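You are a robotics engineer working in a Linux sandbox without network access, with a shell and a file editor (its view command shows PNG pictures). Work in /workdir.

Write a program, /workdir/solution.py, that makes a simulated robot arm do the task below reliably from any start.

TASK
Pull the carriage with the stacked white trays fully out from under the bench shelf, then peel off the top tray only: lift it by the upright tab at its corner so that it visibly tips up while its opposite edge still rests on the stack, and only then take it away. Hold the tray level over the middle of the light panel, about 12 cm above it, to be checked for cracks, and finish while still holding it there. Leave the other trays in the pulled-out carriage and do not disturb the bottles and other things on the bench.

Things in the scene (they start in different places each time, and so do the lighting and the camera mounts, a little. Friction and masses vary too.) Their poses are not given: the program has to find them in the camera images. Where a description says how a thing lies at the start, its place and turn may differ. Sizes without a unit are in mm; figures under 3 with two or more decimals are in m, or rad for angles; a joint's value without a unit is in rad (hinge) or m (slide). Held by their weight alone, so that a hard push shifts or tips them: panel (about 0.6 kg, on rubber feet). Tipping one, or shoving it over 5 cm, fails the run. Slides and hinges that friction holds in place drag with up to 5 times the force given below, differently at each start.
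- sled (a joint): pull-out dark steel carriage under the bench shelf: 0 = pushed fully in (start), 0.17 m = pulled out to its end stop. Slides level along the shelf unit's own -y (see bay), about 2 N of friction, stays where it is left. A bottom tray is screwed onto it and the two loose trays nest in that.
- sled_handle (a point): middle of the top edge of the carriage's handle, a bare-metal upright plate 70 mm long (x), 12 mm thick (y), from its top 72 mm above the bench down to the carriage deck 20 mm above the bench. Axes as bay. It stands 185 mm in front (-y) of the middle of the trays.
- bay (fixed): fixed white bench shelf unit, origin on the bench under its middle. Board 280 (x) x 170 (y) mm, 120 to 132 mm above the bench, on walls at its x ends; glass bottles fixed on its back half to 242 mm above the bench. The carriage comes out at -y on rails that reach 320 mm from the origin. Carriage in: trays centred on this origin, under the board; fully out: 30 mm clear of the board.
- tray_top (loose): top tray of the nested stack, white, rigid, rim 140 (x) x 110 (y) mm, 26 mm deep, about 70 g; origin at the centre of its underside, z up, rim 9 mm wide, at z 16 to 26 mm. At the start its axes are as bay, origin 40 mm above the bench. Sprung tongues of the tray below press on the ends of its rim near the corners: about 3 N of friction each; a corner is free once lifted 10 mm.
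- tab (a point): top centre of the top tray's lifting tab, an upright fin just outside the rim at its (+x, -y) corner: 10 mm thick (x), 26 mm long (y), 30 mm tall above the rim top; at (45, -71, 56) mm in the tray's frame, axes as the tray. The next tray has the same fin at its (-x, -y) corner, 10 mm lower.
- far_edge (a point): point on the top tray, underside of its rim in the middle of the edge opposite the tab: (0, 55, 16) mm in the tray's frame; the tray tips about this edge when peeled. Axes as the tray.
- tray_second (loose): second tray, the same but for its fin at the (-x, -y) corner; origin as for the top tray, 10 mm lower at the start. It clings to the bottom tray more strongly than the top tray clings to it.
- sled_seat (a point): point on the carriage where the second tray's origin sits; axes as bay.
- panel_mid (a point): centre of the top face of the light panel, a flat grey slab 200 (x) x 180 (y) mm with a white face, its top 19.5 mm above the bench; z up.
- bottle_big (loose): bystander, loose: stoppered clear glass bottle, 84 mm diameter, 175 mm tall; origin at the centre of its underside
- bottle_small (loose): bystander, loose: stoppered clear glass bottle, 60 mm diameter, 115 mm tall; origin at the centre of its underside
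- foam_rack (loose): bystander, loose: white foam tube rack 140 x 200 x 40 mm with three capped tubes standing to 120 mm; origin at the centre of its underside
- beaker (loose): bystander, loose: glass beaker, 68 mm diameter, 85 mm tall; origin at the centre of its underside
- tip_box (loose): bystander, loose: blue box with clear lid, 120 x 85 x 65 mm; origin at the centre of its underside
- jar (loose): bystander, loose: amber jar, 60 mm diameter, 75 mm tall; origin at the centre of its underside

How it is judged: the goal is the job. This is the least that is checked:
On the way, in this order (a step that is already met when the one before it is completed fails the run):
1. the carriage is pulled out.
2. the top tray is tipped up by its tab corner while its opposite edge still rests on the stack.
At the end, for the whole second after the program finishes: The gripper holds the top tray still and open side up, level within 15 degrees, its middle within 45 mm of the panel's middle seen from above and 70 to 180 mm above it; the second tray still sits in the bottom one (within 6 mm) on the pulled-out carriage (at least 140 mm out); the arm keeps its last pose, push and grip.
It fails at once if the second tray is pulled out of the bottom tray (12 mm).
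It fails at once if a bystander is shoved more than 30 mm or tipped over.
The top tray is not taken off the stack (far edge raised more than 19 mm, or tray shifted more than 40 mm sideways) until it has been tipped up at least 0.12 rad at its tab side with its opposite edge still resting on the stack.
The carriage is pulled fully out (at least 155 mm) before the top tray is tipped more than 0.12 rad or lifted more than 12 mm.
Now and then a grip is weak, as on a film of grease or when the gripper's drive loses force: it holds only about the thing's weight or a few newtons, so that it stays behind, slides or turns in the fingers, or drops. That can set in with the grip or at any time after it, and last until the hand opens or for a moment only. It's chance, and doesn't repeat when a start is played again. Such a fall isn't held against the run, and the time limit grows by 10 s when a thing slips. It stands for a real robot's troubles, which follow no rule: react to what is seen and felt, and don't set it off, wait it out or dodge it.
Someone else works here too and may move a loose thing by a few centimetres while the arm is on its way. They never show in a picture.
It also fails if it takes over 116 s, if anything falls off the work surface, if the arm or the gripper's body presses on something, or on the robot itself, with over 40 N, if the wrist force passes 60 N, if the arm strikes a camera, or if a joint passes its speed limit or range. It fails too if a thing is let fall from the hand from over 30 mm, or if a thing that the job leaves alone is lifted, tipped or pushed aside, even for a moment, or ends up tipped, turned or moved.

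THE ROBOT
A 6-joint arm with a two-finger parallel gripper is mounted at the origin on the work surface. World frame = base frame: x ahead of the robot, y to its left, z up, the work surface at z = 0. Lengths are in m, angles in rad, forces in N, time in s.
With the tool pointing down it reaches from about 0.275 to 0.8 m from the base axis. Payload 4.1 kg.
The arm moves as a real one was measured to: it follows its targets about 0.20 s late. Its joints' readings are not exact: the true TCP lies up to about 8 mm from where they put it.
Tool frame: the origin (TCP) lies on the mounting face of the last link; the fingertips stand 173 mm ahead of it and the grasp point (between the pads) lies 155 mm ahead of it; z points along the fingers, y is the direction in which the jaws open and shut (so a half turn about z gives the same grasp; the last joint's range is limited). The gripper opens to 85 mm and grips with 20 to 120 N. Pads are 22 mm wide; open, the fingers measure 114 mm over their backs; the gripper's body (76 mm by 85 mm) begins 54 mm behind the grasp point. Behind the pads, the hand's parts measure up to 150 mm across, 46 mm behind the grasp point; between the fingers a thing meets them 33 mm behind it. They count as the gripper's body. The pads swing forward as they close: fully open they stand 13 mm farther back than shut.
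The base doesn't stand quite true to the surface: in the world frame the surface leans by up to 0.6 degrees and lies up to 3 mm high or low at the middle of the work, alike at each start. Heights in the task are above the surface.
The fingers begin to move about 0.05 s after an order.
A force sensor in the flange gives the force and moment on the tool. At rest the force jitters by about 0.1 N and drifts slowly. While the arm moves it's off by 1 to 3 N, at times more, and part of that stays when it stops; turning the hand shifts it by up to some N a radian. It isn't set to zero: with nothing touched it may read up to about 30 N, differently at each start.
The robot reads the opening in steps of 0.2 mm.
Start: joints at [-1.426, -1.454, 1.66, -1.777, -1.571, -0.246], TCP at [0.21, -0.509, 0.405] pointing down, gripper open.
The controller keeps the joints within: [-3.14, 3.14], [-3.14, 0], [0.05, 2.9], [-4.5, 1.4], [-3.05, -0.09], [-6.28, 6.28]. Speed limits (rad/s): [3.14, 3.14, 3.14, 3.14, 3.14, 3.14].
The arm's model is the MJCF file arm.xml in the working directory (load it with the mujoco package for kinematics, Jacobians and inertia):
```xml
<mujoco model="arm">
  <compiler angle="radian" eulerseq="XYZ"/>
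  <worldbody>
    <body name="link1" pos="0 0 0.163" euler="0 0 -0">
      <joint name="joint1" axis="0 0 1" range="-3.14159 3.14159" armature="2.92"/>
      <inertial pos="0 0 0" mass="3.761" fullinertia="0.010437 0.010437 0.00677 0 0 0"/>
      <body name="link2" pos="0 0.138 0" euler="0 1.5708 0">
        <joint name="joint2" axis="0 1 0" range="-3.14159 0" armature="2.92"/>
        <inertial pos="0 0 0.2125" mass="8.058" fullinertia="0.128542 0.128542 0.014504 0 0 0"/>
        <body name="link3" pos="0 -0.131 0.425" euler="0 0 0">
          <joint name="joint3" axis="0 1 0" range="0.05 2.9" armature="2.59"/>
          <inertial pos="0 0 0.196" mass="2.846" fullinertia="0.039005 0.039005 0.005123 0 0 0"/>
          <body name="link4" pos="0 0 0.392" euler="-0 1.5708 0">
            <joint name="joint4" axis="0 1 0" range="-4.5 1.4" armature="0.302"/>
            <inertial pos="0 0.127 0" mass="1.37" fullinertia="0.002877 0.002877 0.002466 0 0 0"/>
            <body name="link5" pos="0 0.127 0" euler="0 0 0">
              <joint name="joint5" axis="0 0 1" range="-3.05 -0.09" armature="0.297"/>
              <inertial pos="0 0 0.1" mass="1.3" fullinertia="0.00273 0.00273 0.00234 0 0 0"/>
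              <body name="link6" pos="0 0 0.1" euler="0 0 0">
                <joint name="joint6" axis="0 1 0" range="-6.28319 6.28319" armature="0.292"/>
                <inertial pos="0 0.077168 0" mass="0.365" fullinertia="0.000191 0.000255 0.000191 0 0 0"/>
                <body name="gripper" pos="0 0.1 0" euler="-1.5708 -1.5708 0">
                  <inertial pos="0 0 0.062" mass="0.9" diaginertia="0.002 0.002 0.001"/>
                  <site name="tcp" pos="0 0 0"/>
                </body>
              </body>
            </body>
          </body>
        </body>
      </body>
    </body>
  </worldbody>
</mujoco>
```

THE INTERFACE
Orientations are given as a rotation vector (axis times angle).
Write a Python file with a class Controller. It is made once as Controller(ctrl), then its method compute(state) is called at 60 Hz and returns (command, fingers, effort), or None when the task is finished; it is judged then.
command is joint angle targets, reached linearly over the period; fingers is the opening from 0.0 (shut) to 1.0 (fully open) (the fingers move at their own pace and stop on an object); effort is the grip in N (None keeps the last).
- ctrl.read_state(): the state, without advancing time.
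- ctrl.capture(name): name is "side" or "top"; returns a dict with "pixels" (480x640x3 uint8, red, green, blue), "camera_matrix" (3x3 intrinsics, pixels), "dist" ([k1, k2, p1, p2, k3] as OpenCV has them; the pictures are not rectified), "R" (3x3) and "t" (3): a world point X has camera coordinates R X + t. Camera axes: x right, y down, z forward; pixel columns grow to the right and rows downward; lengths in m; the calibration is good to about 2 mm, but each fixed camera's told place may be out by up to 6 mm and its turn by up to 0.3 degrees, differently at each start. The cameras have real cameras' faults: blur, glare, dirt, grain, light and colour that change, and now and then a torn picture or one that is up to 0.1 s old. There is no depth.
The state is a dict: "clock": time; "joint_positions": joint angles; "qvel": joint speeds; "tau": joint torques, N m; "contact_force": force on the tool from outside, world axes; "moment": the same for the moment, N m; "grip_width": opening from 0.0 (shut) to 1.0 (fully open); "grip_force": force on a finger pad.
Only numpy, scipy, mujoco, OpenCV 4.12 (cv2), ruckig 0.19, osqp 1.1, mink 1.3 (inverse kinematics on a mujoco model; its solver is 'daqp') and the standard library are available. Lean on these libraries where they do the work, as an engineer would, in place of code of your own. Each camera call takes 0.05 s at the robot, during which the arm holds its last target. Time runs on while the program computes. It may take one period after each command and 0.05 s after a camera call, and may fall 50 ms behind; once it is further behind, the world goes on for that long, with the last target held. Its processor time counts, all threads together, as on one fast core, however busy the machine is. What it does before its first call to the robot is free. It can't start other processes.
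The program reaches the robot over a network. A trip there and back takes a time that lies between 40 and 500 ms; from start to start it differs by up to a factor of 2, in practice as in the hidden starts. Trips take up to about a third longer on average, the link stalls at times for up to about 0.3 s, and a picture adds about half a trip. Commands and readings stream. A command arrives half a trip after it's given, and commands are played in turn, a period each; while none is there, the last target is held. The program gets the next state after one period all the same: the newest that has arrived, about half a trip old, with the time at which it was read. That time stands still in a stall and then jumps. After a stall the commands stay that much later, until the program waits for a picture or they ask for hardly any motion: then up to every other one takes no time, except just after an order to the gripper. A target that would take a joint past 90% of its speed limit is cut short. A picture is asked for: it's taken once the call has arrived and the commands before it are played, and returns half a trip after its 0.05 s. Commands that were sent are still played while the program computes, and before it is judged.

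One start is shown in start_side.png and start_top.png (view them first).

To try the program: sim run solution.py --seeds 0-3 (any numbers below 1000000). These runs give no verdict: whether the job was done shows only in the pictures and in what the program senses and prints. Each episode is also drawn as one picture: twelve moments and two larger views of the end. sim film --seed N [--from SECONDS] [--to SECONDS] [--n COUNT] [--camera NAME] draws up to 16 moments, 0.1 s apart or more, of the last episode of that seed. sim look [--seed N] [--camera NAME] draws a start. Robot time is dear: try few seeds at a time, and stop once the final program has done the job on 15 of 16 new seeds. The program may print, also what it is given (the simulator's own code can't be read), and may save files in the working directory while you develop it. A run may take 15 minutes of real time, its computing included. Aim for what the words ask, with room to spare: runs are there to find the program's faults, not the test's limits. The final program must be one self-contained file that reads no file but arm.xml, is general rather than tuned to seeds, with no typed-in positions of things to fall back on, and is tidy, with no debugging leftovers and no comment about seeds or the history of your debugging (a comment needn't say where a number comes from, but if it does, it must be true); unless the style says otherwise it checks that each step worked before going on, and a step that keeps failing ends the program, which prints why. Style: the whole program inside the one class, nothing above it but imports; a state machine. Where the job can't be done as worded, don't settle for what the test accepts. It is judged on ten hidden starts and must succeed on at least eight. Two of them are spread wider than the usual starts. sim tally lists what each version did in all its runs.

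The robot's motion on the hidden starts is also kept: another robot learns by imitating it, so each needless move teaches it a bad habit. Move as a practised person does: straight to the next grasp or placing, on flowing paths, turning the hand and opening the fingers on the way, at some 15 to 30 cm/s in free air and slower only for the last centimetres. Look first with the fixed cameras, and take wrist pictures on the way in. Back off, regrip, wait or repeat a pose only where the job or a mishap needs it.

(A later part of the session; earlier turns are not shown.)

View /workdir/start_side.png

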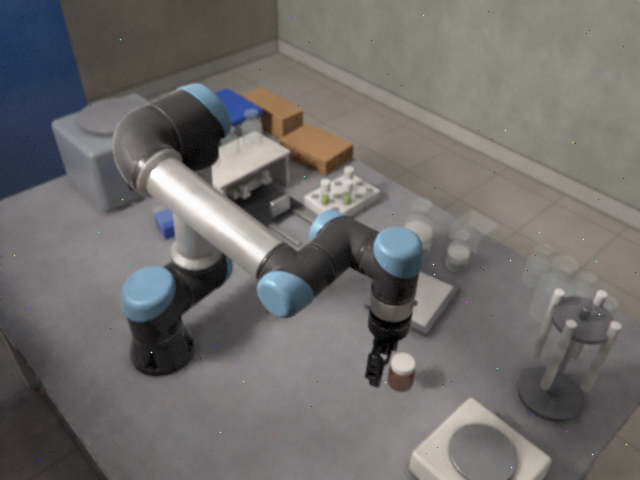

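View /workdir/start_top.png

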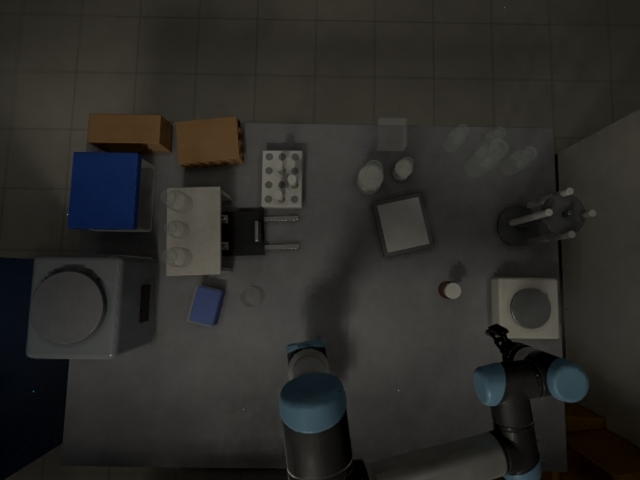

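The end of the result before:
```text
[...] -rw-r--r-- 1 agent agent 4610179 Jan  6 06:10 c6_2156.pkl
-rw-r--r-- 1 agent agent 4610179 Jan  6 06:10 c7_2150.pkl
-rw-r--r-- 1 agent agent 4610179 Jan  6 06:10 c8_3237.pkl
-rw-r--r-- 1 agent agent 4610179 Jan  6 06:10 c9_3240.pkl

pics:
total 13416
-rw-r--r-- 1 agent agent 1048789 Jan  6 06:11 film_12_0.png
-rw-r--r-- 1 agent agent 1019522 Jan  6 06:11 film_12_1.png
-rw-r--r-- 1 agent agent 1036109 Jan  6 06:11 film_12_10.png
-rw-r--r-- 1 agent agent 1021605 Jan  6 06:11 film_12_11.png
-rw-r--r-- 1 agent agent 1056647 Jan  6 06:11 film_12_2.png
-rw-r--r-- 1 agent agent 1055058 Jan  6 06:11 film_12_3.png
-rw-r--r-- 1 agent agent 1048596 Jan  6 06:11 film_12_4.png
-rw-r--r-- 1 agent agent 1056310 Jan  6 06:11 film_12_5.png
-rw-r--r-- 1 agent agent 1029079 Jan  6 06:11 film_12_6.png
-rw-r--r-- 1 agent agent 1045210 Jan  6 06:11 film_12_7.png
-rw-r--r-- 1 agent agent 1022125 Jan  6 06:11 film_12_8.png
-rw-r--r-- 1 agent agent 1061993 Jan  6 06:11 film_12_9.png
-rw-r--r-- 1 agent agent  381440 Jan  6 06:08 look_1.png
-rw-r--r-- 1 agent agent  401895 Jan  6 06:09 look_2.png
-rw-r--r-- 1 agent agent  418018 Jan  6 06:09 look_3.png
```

```bash
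cd /workdir; cd data; mv c3_1115.pkl s0.pkl; mv c1_1119.pkl s1.pkl; mv c0_1114.pkl s2.pkl; mv c2_1118.pkl s3.pkl; mv c7_2150.pkl s4.pkl; mv c5_2153.pkl s5.pkl; mv c6_2156.pkl s6.pkl; mv c4_2159.pkl s7.pkl; mv c8_3237.pkl s8.pkl; mv c9_3240.pkl s9.pkl; mv c11_3243.pkl s10.pkl; mv c10_3246.pkl s11.pkl; cd ..
cat > v1.py <<'E'
import pickle,numpy as np,cv2
np.set_printoptions(precision=4,suppress=True)
T=[]
for i in range(12):
    d=pickle.load(open(f'data/s{i}.pkl','rb'))
    for k in ['top','side']:
        c=d[k][0]
        if i<3: print(k,c['camera_matrix'],c['dist'],c['R'],-np.array(c['R']).T@c['t'],c.keys())
    im=d['top'][0]['pixels'][100:360,120:480].astype(float)
    im=np.clip(im*230/np.percentile(im,99.5),0,255).astype(np.uint8)
    T.append(cv2.resize(im,None,fx=1.6,fy=1.6,interpolation=cv2.INTER_CUBIC))
cv2.imwrite('o.png',np.vstack([np.hstack(T[i:i+3]) for i in range(0,12,3)])[...,::-1])
E
python v1.py
```

View /workdir/o.png

View /workdir/pics/film_12_0.png

```text
top [[347.22     0.     337.1933]
 [  0.     347.22   243.2133]
 [  0.       0.       1.    ]] [0. 0. 0. 0. 0.] [[-0.0073 -1.      0.0054]
 [-0.9944  0.0067 -0.1054]
 [ 0.1053 -0.0061 -0.9944]] [ 0.3867 -0.0558  1.2168] dict_keys(['pixels', 'camera_matrix', 'dist', 'R', 't'])
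side [[605.4   0.  328. ]
 [  0.  605.4 245. ]
 [  0.    0.    1. ]] [0.0334 0.     0.     0.     0.    ] [[ 0.7049 -0.7092  0.009 ]
 [-0.462  -0.4686 -0.753 ]
 [ 0.5382  0.5266 -0.658 ]] [-0.3738 -0.9228  1.155 ] dict_keys(['pixels', 'camera_matrix', 'dist', 'R', 't'])
top [[347.22     0.     337.1933]
 [  0.     347.22   243.2133]
 [  0.       0.       1.    ]] [0. 0. 0. 0. 0.] [[-0.0204 -0.9998  0.0015]
 [-0.9933  0.0201 -0.1138]
 [ 0.1137 -0.0038 -0.9935]] [ 0.3683 -0.0455  1.2384] dict_keys(['pixels', 'camera_matrix', 'dist', 'R', 't'])
side [[605.4   0.  328. ]
 [  0.  605.4 245. ]
 [  0.    0.    1. ]] [0.0334 0.     0.     0.     0.    ] [[ 0.6871 -0.7264 -0.0168]
 [-0.4915 -0.4476 -0.7471]
 [ 0.5352  0.5215 -0.6645]] [-0.3746 -0.9081  1.1704] dict_keys(['pixels', 'camera_matrix', 'dist', 'R', 't'])
top [[347.22     0.     337.1933]
 [  0.     347.22   243.2133]
 [  0.       0.       1.    ]] [0. 0. 0. 0. 0.] [[ 0.0121 -0.9995  0.0298]
 [-0.9939 -0.0153 -0.109 ]
 [ 0.1094 -0.0283 -0.9936]] [ 0.3795 -0.029   1.2453] dict_keys(['pixels', 'camera_matrix', 'dist', 'R', 't'])
side [[605.4   0.  328. ]
 [  0.  605.4 245. ]
 [  0.    0.    1. ]] [0.0334 0.     0.     0.     0.    ] [[ 0.6882 -0.7255  0.0109]
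 [-0.4801 -0.4666 -0.7428]
 [ 0.544   0.506  -0.6694]] [-0.3775 -0.905   1.1926] dict_keys(['pixels', 'camera_matrix', 'dist', 'R', 't'])
```

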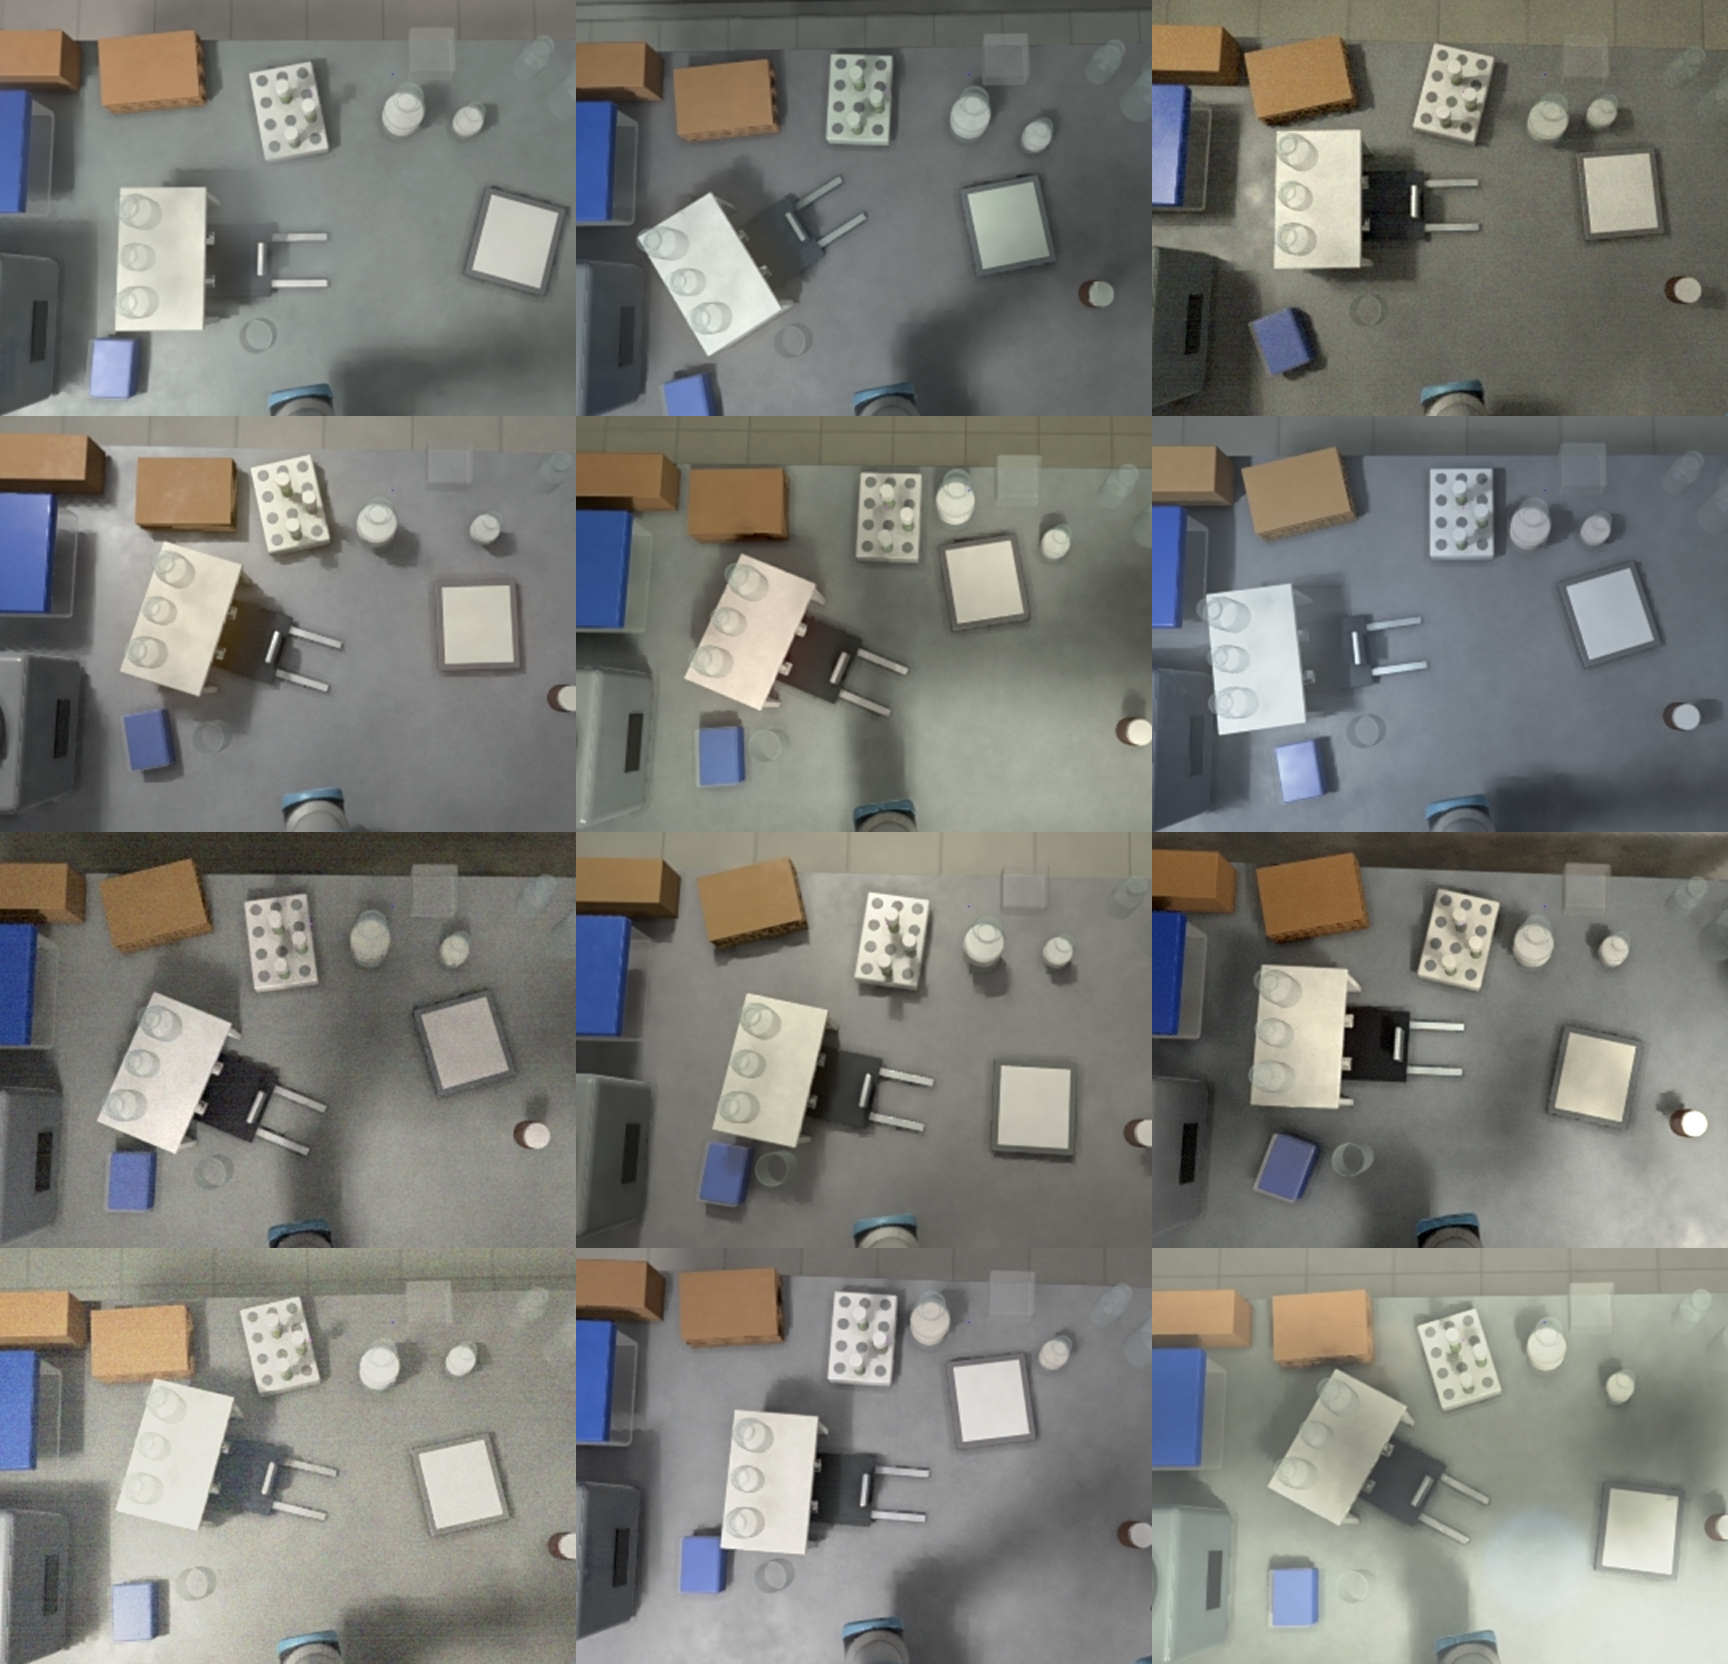

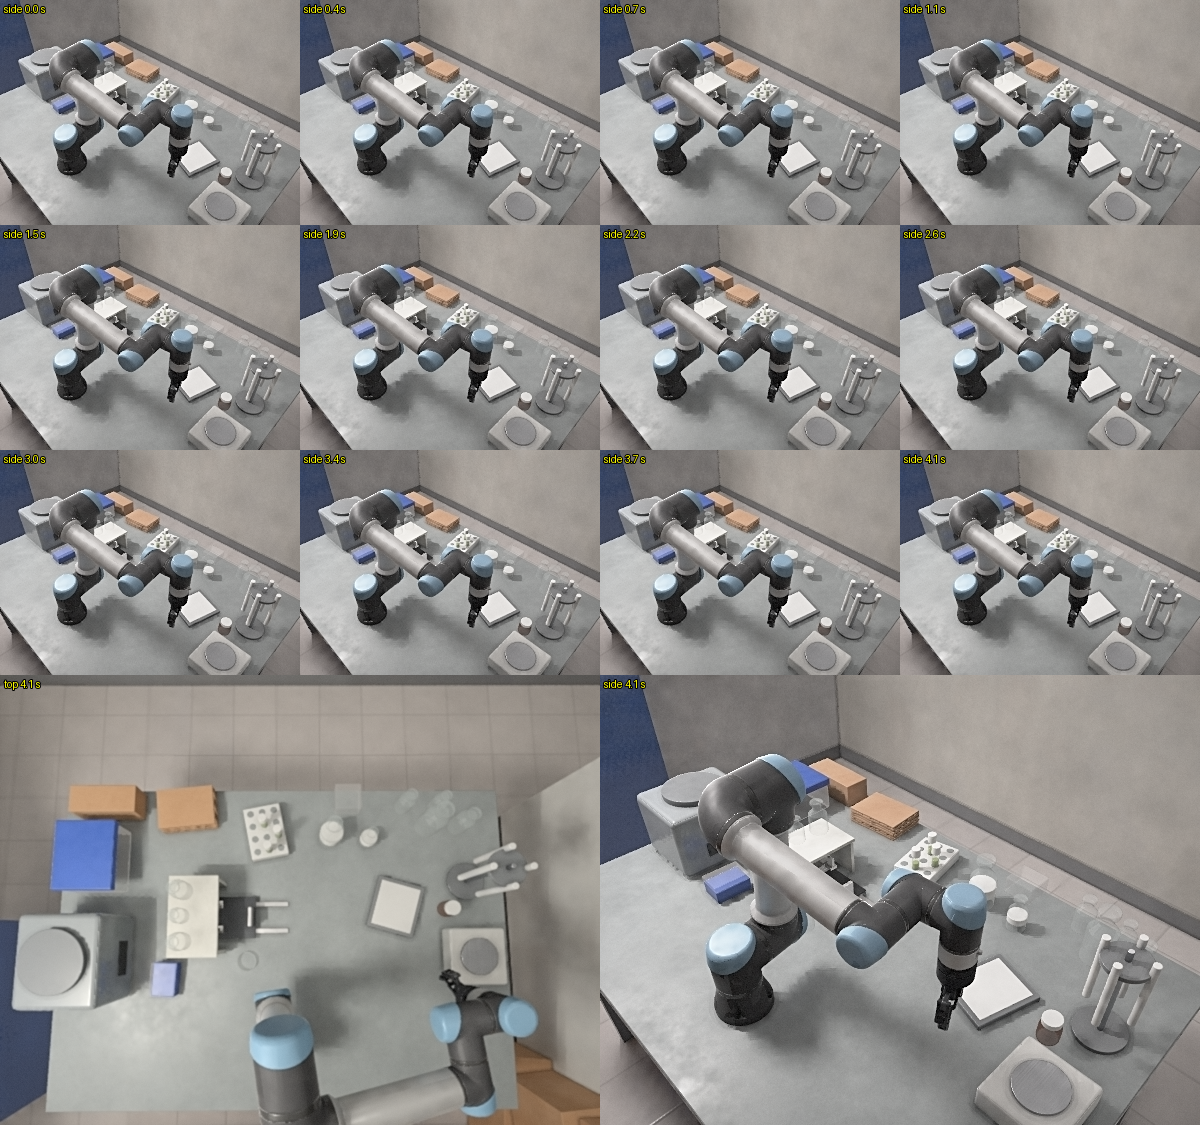

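```bash
cd /workdir; cat > v2.py <<'E'
import pickle,numpy as np,cv2
T=[]
for i,(x,y) in [(2,(185,165)),(7,(195,180)),(10,(200,190))]:
    d=pickle.load(open(f'data/s{i}.pkl','rb'))
    im=np.mean([c['pixels'] for c in d['top']],0)[y:y+115,x:x+160]
    im=np.clip(im*230/np.percentile(im,99.5),0,255).astype(np.uint8)
    a=cv2.resize(im,None,fx=5,fy=5,interpolation=cv2.INTER_CUBIC)
    im=np.mean([c['pixels'] for c in d['side']],0)[130:245,195:355]
    im=np.clip(im*230/np.percentile(im,99.5),0,255).astype(np.uint8)
    T.append(np.hstack([a,cv2.resize(im,None,fx=5,fy=5,interpolation=cv2.INTER_CUBIC)]))
cv2.imwrite('o.png',np.vstack(T)[...,::-1])
E
python v2.py
```

View /workdir/o.png

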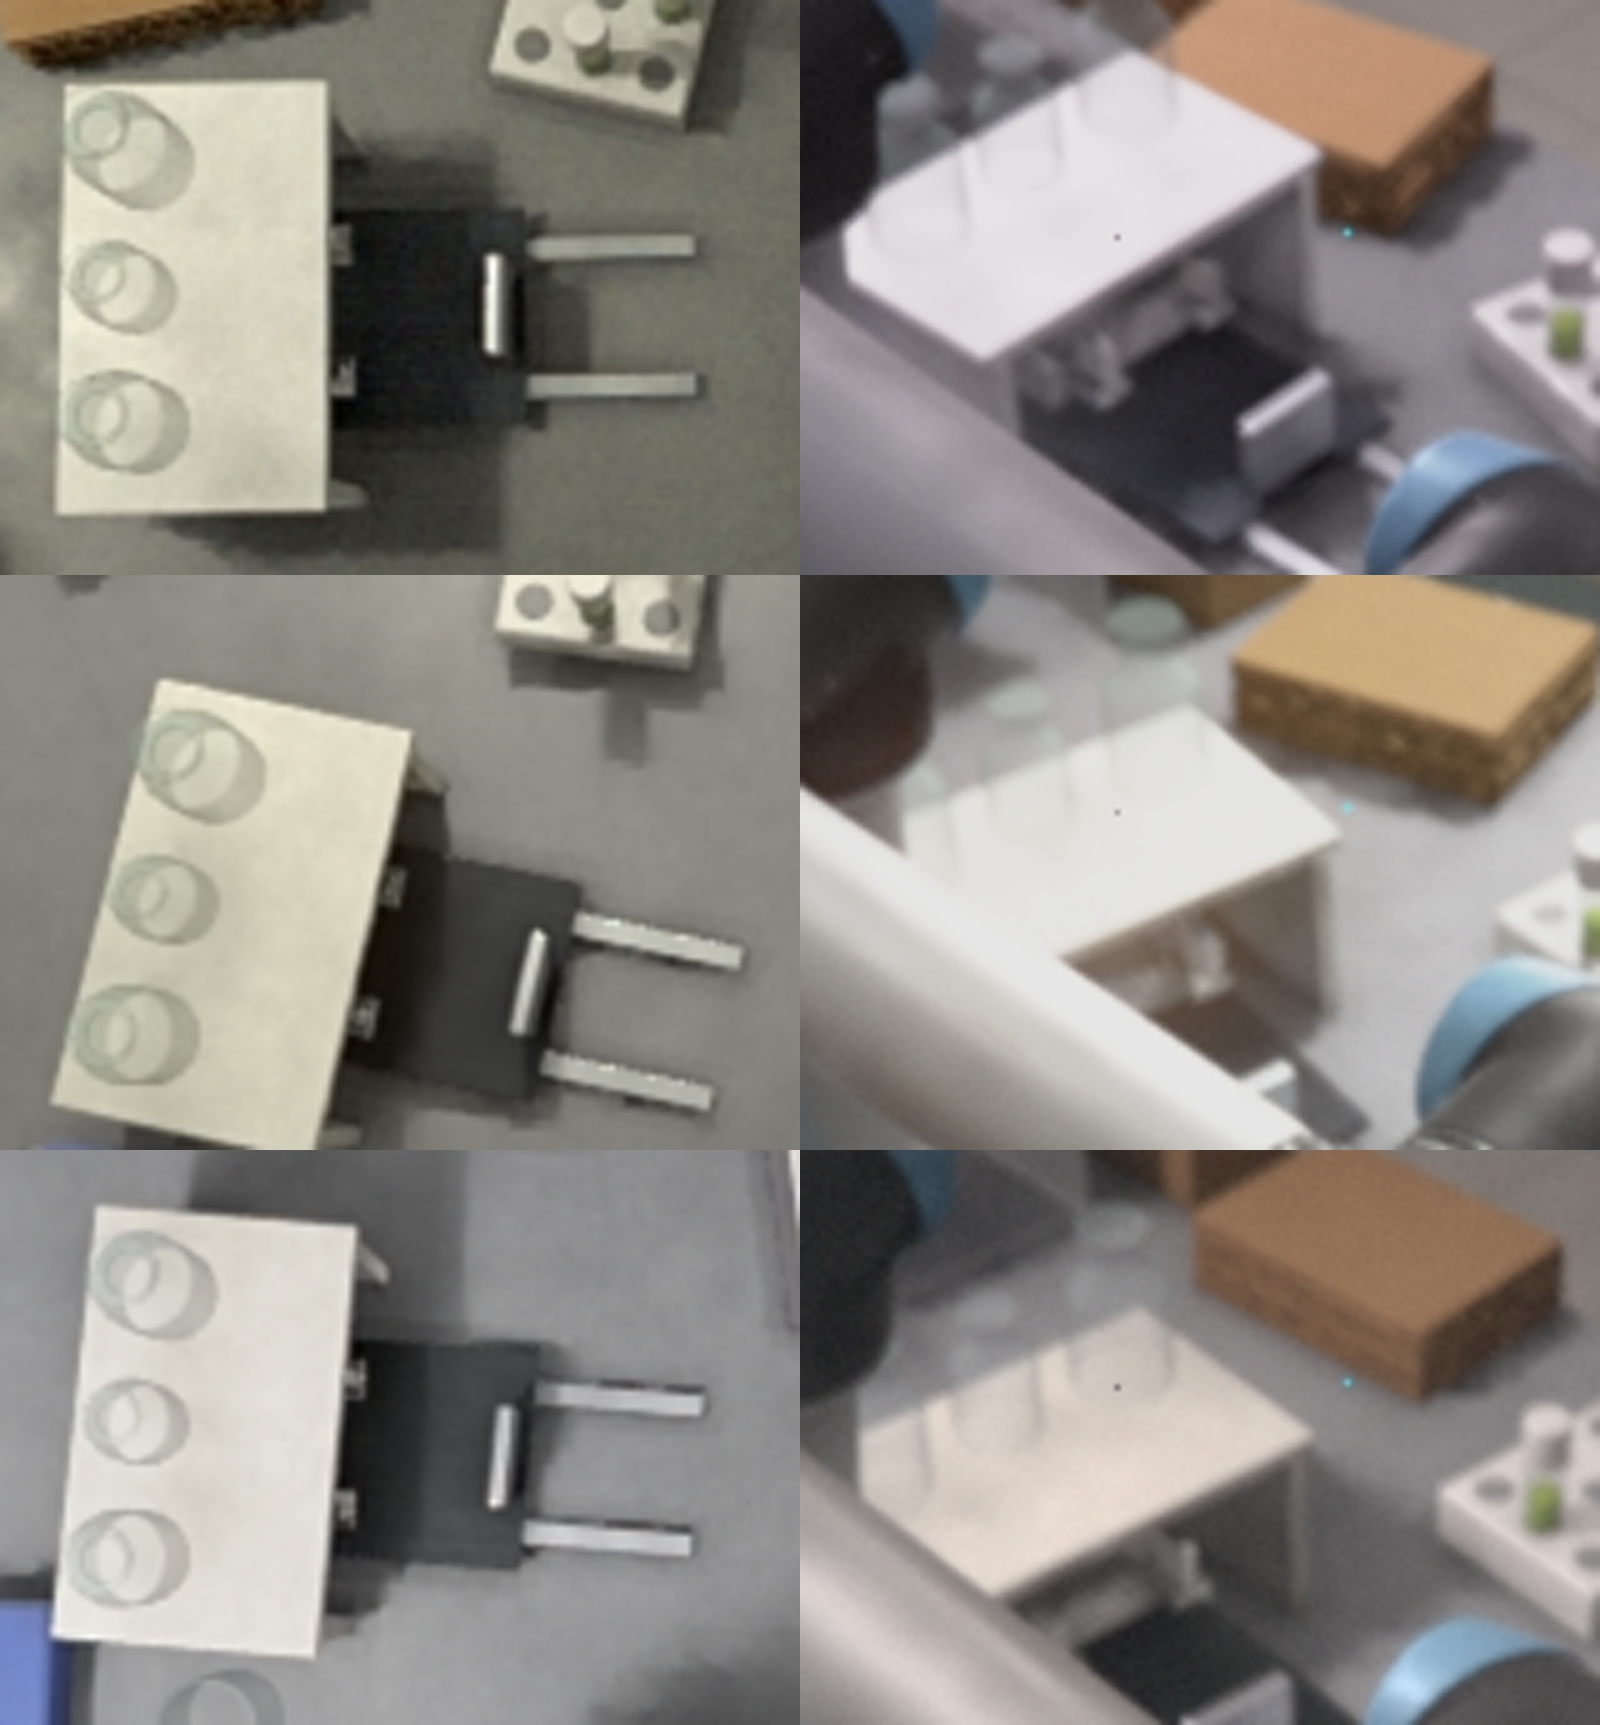

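```bash
cd /workdir; cat > v3.py <<'E'
import pickle,numpy as np,cv2,time,mujoco
from scipy.optimize import least_squares
from scipy.ndimage import map_coordinates
np.set_printoptions(precision=4,suppress=True,linewidth=150)
def proj(c,X):
    p=X@np.array(c['R']).T+c['t']; u=p[...,:2]/p[...,2:]; r=(u**2).sum(-1,keepdims=True)
    u=u*(1+c['dist'][0]*r); K=c['camera_matrix']; return u*[K[0,0],K[1,1]]+K[:2,2]
def rect(c,img,z,ctr,yaw,n,res):
    a=(np.arange(n)-(n-1)/2)*res; x,y=np.meshgrid(a,a); cs,sn=np.cos(yaw),np.sin(yaw)
    X=np.stack([ctr[0]+cs*x-sn*y,ctr[1]+sn*x+cs*y,0*x+z],-1); u=proj(c,X).astype(np.float32)
    return cv2.remap(img,u[...,0],u[...,1],cv2.INTER_CUBIC,borderMode=cv2.BORDER_REPLICATE)
def search(c,g,z,size,ctr=(.55,0),n=300,res=.0045):
    base=rect(c,g,z,ctr,0,n,res); best=[]
    hx,hy=[int(round(s/2/res)) for s in size]
    for yaw in np.radians(np.arange(-90,90,4)):
        M=cv2.getRotationMatrix2D(((n-1)/2,(n-1)/2),np.degrees(yaw),1)
        im=cv2.warpAffine(base,M,(n,n),borderMode=cv2.BORDER_REPLICATE)
        gx=cv2.Sobel(im,-1,1,0,scale=1/8);gy=cv2.Sobel(im,-1,0,1,scale=1/8); m=cv2.magnitude(gx,gy)+.03
        ex=cv2.blur(gx/m,(1,2*hy-1)); ey=cv2.blur(gy/m,(2*hx-1,1))
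        s=np.minimum(np.minimum(ex[hy:-hy,:-2*hx],-ex[hy:-hy,2*hx:]),np.minimum(ey[:-2*hy,hx:-hx],-ey[2*hy:,hx:-hx]))
        _,v,_,(i,j)=cv2.minMaxLoc(s); x=(i+hx-(n-1)/2)*res;y=(j+hy-(n-1)/2)*res
        best.append((v,ctr[0]+np.cos(yaw)*x-np.sin(yaw)*y,ctr[1]+np.sin(yaw)*x+np.cos(yaw)*y,yaw))
    return np.array(max(best))
def outline(sx,sy,z,step=.008):
    P=[];N=[]
    for ax,(h,l) in enumerate([(sx/2,sy/2),(sy/2,sx/2)]):
        for sg in (1,-1):
            for t in np.linspace(-l*.9,l*.9,int(2*l/step)):
                p=[0,0,z];p[ax]=sg*h;p[1-ax]=t;nn=[0,0,0];nn[ax]=sg;P.append(p);N.append(nn)
    return np.array(P),np.array(N,float)
def Rz(a): return np.array([[np.cos(a),-np.sin(a),0],[np.sin(a),np.cos(a),0],[0,0,1]])
def fit(c,g,z,size,p):
    p=np.r_[p,0,0]
    P,N=outline(*size,z)
    def pts(p): return (P+N*[p[3],p[4],0])@Rz(p[2]).T+[p[0],p[1],0]
    for r in (4,2,2):
        X=pts(p);u=proj(c,X);t=proj(c,X+1e-3*np.cross([0,0,1],N)@Rz(p[2]).T)-u;n=t[:,::-1]*[1,-1];n/=np.linalg.norm(n,axis=1)[:,None]
        n*=np.sign((n*(proj(c,X+1e-3*N@Rz(p[2]).T)-u)).sum(1))[:,None]
        o=np.arange(-r,r+.01,.1);s=u[:,None]+o[:,None]*n[:,None]
        pr=-np.gradient(map_coordinates(g,[s[...,1],s[...,0]],order=3),axis=1);e=s[np.arange(len(s)),pr.argmax(1)]
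        p=least_squares(lambda p:((proj(c,pts(p))-e)*n).sum(1),p,loss='cauchy',f_scale=.4,x_scale=.01).x
    return p
if __name__=='__main__':
  A=[];B=[];C=[]
  for i in range(12):
    d=pickle.load(open(f'data/s{i}.pkl','rb'));c=d['top'][0]
    g=cv2.GaussianBlur(c['pixels'].astype(np.float32).mean(2),(0,0),.7);lg=np.log(g+8)
    t=time.time();b=search(c,lg,.132,(.28,.17));t=time.time()-t;p=search(c,lg,.0195,(.17,.15))
    fb=fit(c,g,.132,(.28,.17),b[1:]);fp=fit(c,g,.0195,(.17,.15),p[1:])
    print(i,round(t,3),b[0].round(2),fb,p[0].round(2),fp)
    im=c['pixels'].astype(np.float32);im*=230/np.percentile(im,99.5)
    ctr=fb[:2]+Rz(fb[2])[:2,1]*-.2
    A.append(rect(c,im,.012,ctr,fb[2],600,.0005));B.append(rect(c,im,.072,ctr,fb[2],600,.0005));C.append(rect(c,im,.0195,fp[:2],fp[2],600,.0005))
  cv2.imwrite('o.png',np.hstack([np.mean(x,0) for x in (A,B,C)])[...,::-1])
  m=mujoco.MjModel.from_xml_path('arm.xml');d=mujoco.MjData(m);d.qpos[:]=[-1.426, -1.454, 1.66, -1.777, -1.571, -0.246];mujoco.mj_forward(m,d);print(d.site_xpos,d.site_xmat.reshape(3,3))
E
python v3.py
```

View /workdir/o.png

```text
0 0.214 0.77 [ 0.4492  0.3027  0.0006 -0.0007 -0.0003] 0.86 [ 0.4866 -0.4253 -0.2833  0.0001  0.0002]
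1 0.193 0.86 [ 0.4174  0.3787  0.5544 -0.0004 -0.0003] 0.86 [ 0.515  -0.236   0.1743 -0.0003 -0.0002]
2 0.193 0.82 [ 0.5603  0.3061  0.0367 -0.     -0.    ] 0.88 [ 0.6027 -0.3336  0.0986  0.0005  0.0007]
3 0.195 0.68 [ 0.5319  0.3005 -0.2764 -0.001  -0.0004] 0.87 [ 0.5461 -0.322   0.0537  0.0003  0.0004]
4 0.194 0.85 [ 0.5299  0.3098 -0.3766 -0.0012  0.    ] 0.87 [ 0.6634 -0.1722  0.1692 -0.0004 -0.0003]
5 0.193 0.86 [ 0.4729  0.422   0.1249 -0.0012 -0.0007] 0.87 [ 0.57   -0.304   0.2799 -0.0002  0.    ]
6 0.2 0.86 [ 0.4813  0.2994 -0.3744 -0.0007  0.0002] 0.86 [ 0.5605 -0.3193  0.2885 -0.0001  0.0002]
7 0.198 0.84 [ 0.4746  0.2633 -0.1813 -0.0008 -0.0003] 0.89 [ 0.4201 -0.2775 -0.0317 -0.      0.0001]
8 0.16 0.83 [ 0.538   0.3281 -0.0175 -0.0003  0.0007] 0.86 [ 0.4795 -0.2842 -0.1856  0.0002  0.0003]
9 0.168 0.67 [ 0.5667  0.292  -0.2649 -0.0001  0.0005] 0.84 [ 0.5006 -0.3041  0.1954  0.0003  0.0005]
10 0.165 0.81 [ 0.464   0.2462 -0.0531 -0.0008 -0.0002] 0.86 [ 0.6649 -0.2093  0.1506 -0.0002 -0.0002]
11 0.166 0.8 [ 0.5636  0.2893 -0.4968 -0.0007  0.0002] 0.8 [ 0.3889 -0.3484 -0.1314  0.0005  0.0005]
[[ 0.2095 -0.5083  0.4049]] [[ 0.3809 -0.9246 -0.0002]
 [-0.9246 -0.3809 -0.0002]
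 [ 0.0001  0.0002 -1.    ]]
[ WARN:0@11.152] global loadsave.cpp:1063 imwrite_ Unsupported depth image for selected encoder is fallbacked to CV_8U.
```

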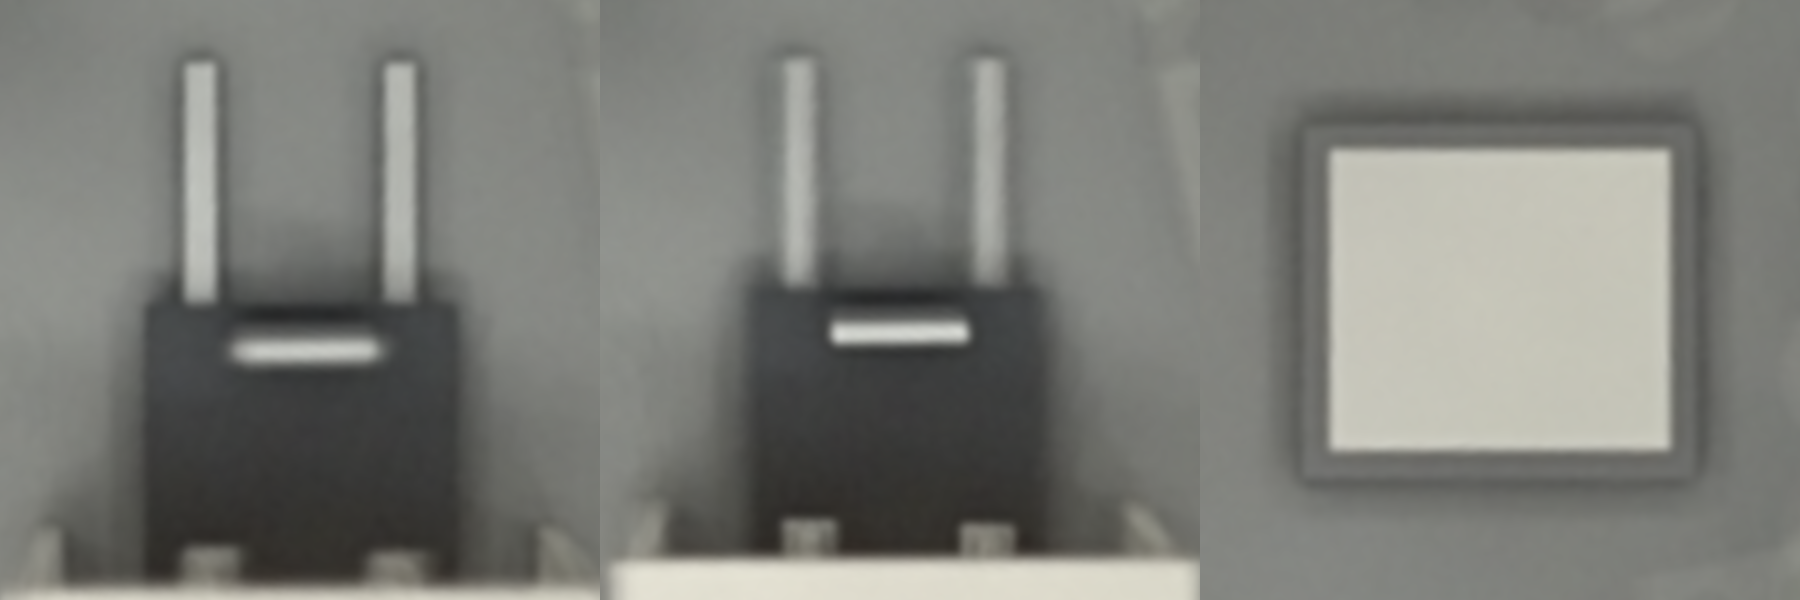

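```bash
cd /workdir; cat > exp.py <<'E'
import cv2, mink, mujoco, numpy as np, pickle, os
from ruckig import InputParameter, Ruckig, Trajectory
from scipy.interpolate import BSpline
from scipy.spatial.transform import Rotation as Rot
import v3
np.set_printoptions(precision=4,suppress=True,linewidth=150)
E
python - <<'E'
src=open('/workdir/v3.py').read().split("if __name__")[0]
open('/workdir/exp.py','w').write(src+'''
import mink, os
from ruckig import InputParameter, Ruckig, Trajectory
from scipy.interpolate import BSpline
from scipy.spatial.transform import Rotation as Rot
DT=1/60
class Controller:
    def __init__(s,ctrl):
        s.c=ctrl; s.m=mujoco.MjModel.from_xml_path('arm.xml'); s.d=mujoco.MjData(s.m)
        s.cfg=mink.Configuration(s.m); s.task=mink.FrameTask('tcp','site',1.,.5,lm_damping=1e-6)
        s.g=s.run(); s.log=[]; s.pics=[]; s.w=.085; s.eff=20; s.tag=''; s.info={}
    def fk(s,q):
        s.d.qpos[:]=q; mujoco.mj_kinematics(s.m,s.d); R=s.d.site_xmat[0].reshape(3,3).copy()
        return s.d.site_xpos[0]+.155*R[:,2],R
    def ik(s,p,R):
        s.p,s.R=np.array(p),R
        s.task.set_target(mink.SE3.from_rotation_and_translation(mink.SO3.from_matrix(R),p-.155*R[:,2]))
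        for _ in range(2): s.cfg.integrate_inplace(mink.solve_ik(s.cfg,[s.task],DT,'daqp',damping=1e-8),DT)
    def compute(s,st):
        s.st=st; s.pm,s.Rm=s.fk(st['joint_positions'])
        try: next(s.g)
        except StopIteration:
            pickle.dump(dict(log=s.log,pics=s.pics,info=s.info),open('/workdir/data/e_%d.pkl'%round(s.info['bay'][0]*1000),'wb')); return None
        s.log.append((s.tag,st['clock'],*s.p,*s.pm,*st['contact_force'],*st['moment'],s.w,st['grip_width']*.085,st['grip_force']))
        return s.cfg.q.copy(),s.w/.085,s.eff
    def prog(s,L,v,a=.6):
        i=InputParameter(1);i.current_position=[0];i.target_position=[L];i.max_velocity=[v];i.max_acceleration=[a];i.max_jerk=[3]
        t=Trajectory(1);Ruckig(1).calculate(i,t)
        return [t.at_time(min(x,t.duration))[0][0]/L for x in np.arange(DT,t.duration+DT,DT)]
    def move(s,pts,R=None,v=.25,w=None,turn=(0,.8)):
        pts=np.array([s.p,*pts]);k=min(3,len(pts)-1)
        c=BSpline(np.r_[[0]*k,np.linspace(0,1,len(pts)-k+1),[1]*k],pts,k)(np.linspace(0,1,400))
        l=np.r_[0,np.cumsum(np.linalg.norm(np.diff(c,axis=0),axis=1))]
        R0=s.R;rv=Rot.from_matrix((s.R if R is None else R)@R0.T).as_rotvec();w0=s.w
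        for u in s.prog(l[-1],v):
            b=np.clip((u-turn[0])/(turn[1]-turn[0]),0,1);b=b*b*(3-2*b)
            s.ik(np.array([np.interp(u*l[-1],l,c[:,i]) for i in range(3)]),Rot.from_rotvec(b*rv).as_matrix()@R0)
            if w is not None: s.w=w0+(w-w0)*b
            yield
    def wait(s,t):
        for _ in range(int(t*60)): yield
    def snap(s,*n):
        for k in n: s.pics.append((s.tag,k,s.c.capture(k),s.pm,s.Rm,s.w))
    def run(s):
        s.cfg.update(s.st['joint_positions']); s.p,s.R=s.pm,s.Rm
        s.snap('top');c=s.pics[0][2]
        g=cv2.GaussianBlur(c['pixels'].astype(np.float32).mean(2),(0,0),.7);lg=np.log(g+8)
        b=fit(c,g,.132,(.28,.17),search(c,lg,.132,(.28,.17))[1:]);p=fit(c,g,.0195,(.17,.15),search(c,lg,.0195,(.17,.15))[1:])
        s.info.update(bay=b,panel=p);print(b,p)
        B=Rz(b[2]);W=lambda *x:B@x+[b[0],b[1],0];up=np.array([0,0,1.])
        D=np.diag([1.,-1,-1]);Rh=B@Rz(-np.pi)@D if 0 else B@D; Rt=B@Rz(-np.pi/2)@D
        h=W(0,-.191,.060);s.tag='reach'
        yield from s.move([(s.p+h)/2*[1.1,1,0]+[0,0,.27],h+.19*up,h+.08*up,h],Rh,w=.05)
        yield from s.wait(.8);s.tag='closeh';s.snap('top','side')
        while s.w>0:
            s.w=max(0,s.w-.04*DT);yield
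        yield from s.wait(1);s.tag='pull'
        yield from s.move([W(0,-.185-.155,.060)],v=.15)
        yield from s.wait(.8);s.tag='creep';f0=s.st['contact_force']
        for i in range(250):
            s.ik(s.p-B[:,1]*.008*DT,s.R);yield
            if (s.st['contact_force']-f0)@B[:,1]>14: break
        y=(s.pm-W(0,0,0))@B[:,1];print('stop',y)
        yield from s.wait(.8);s.tag='open';s.w=.044
        yield from s.move([W(0,y+.001,.06)])
        yield from s.wait(.5);s.tag='totab'
        t=W(.045,y+.115,.092)
        yield from s.move([s.p+.05*up,s.p+.085*up,t+.06*up,t+.03*up,t],Rt,v=.2,turn=(.2,.8))
        yield from s.wait(.8);s.tag='closet';s.snap('top','side');f0=s.st['contact_force']
        while s.w>0:
            s.w=max(0,s.w-.015*DT);yield
        yield from s.wait(1);s.tag='centre'
        for i in range(180):
            s.ik(s.p+B[:,0]*np.clip(((s.st['contact_force']-f0)@B[:,0])*1e-4,-.003,.003)*DT,s.R);yield
        s.eff=100;s.tag='firm'
        yield from s.wait(1);s.tag='peel'
        piv=s.p+B@[0,.126,-.036];p0=s.p;R0=s.R
        for u in s.prog(.25*.13,.025):
            r=Rot.from_rotvec(-B[:,0]*.25*u).as_matrix();s.ik(piv+r@(p0-piv),r@R0);yield
        yield from s.wait(.8);s.snap('top','side');s.tag='lift'
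        yield from s.move([s.p+.035*up-.01*B[:,1]],v=.03)
        yield from s.wait(.8);s.snap('top','side');s.tag='carry'
        e=np.array([p[0],p[1],.0195+.12+.052])+B@[.045,-.071,0]
        yield from s.move([s.p+.1*up-.05*B[:,1],e+.06*up,e],R0,turn=(0,.4))
        yield from s.wait(1);s.snap('top','side');yield
''')
E
sim run exp.py --seeds 0-1
cat > plot.py <<'E'
import sys,pickle,numpy as np,v3
d=pickle.load(open(sys.argv[1],'rb'));b=d['info']['bay'];B=v3.Rz(b[2]);o=np.r_[b[:2],0]
tags=sys.argv[3:];k=int(sys.argv[2])
f0=None
for i,r in enumerate(d['log']):
    a=np.array(r[1:])
    if r[0]=='closeh' and f0 is None: f0=a[7:10];m0=a[10:13]
    if f0 is not None and i%k==0 and (not tags or r[0] in tags):
        print('%-7s %6.2f'%(r[0],a[0]),'cmd %6.1f %6.1f %6.1f'%tuple((a[1:4]-o)@B*1e3),'| %6.1f %6.1f %6.1f'%tuple((a[4:7]-o)@B*1e3),'F %5.1f %5.1f %5.1f'%tuple((a[7:10]-f0)@B),'M %5.2f %5.2f %5.2f'%tuple((a[10:13]-m0)@B),'w %4.1f %4.1f g %3.0f'%(a[13]*1e3,a[14]*1e3,a[15]))
E
python -c "import matplotlib" ; ls data
```

```text
seed 0: stopped at 13.85 s: the force at the wrist passed 60 N (13.85 s, 0.08 s of it while the program computed)
  peaks (forces smoothed over 0.04 s; joint_speed as a share of its limit): {'wrist_N': 60.48, 'joint_speed': 0.22}
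  printed:
    [ 0.4492  0.3027  0.0006 -0.0007 -0.0003] [ 0.4866 -0.4253 -0.2833  0.0001  0.0002]
    stop -0.35798849312664704
seed 1: stopped at 15.60 s: the force at the wrist passed 60 N (15.6 s, 0.07 s of it while the program computed)
  peaks (forces smoothed over 0.04 s; joint_speed as a share of its limit): {'wrist_N': 60.09, 'joint_speed': 0.2}
  printed:
    [ 0.4174  0.3787  0.5544 -0.0004 -0.0003] [ 0.515  -0.236   0.1743 -0.0003 -0.0002]
    stop -0.3658277430557221
seed 0 drawn, picture: /workdir/pics/film_14_0.png
seed 1 drawn, picture: /workdir/pics/film_14_1.png
2 run
s0.pkl
s1.pkl
s10.pkl
s11.pkl
s2.pkl
s3.pkl
s4.pkl
s5.pkl
s6.pkl
s7.pkl
s8.pkl
s9.pkl
Traceback (most recent call last):
  File "<string>", line 1, in <module>
    import matplotlib
ModuleNotFoundError: No module named 'matplotlib'
```

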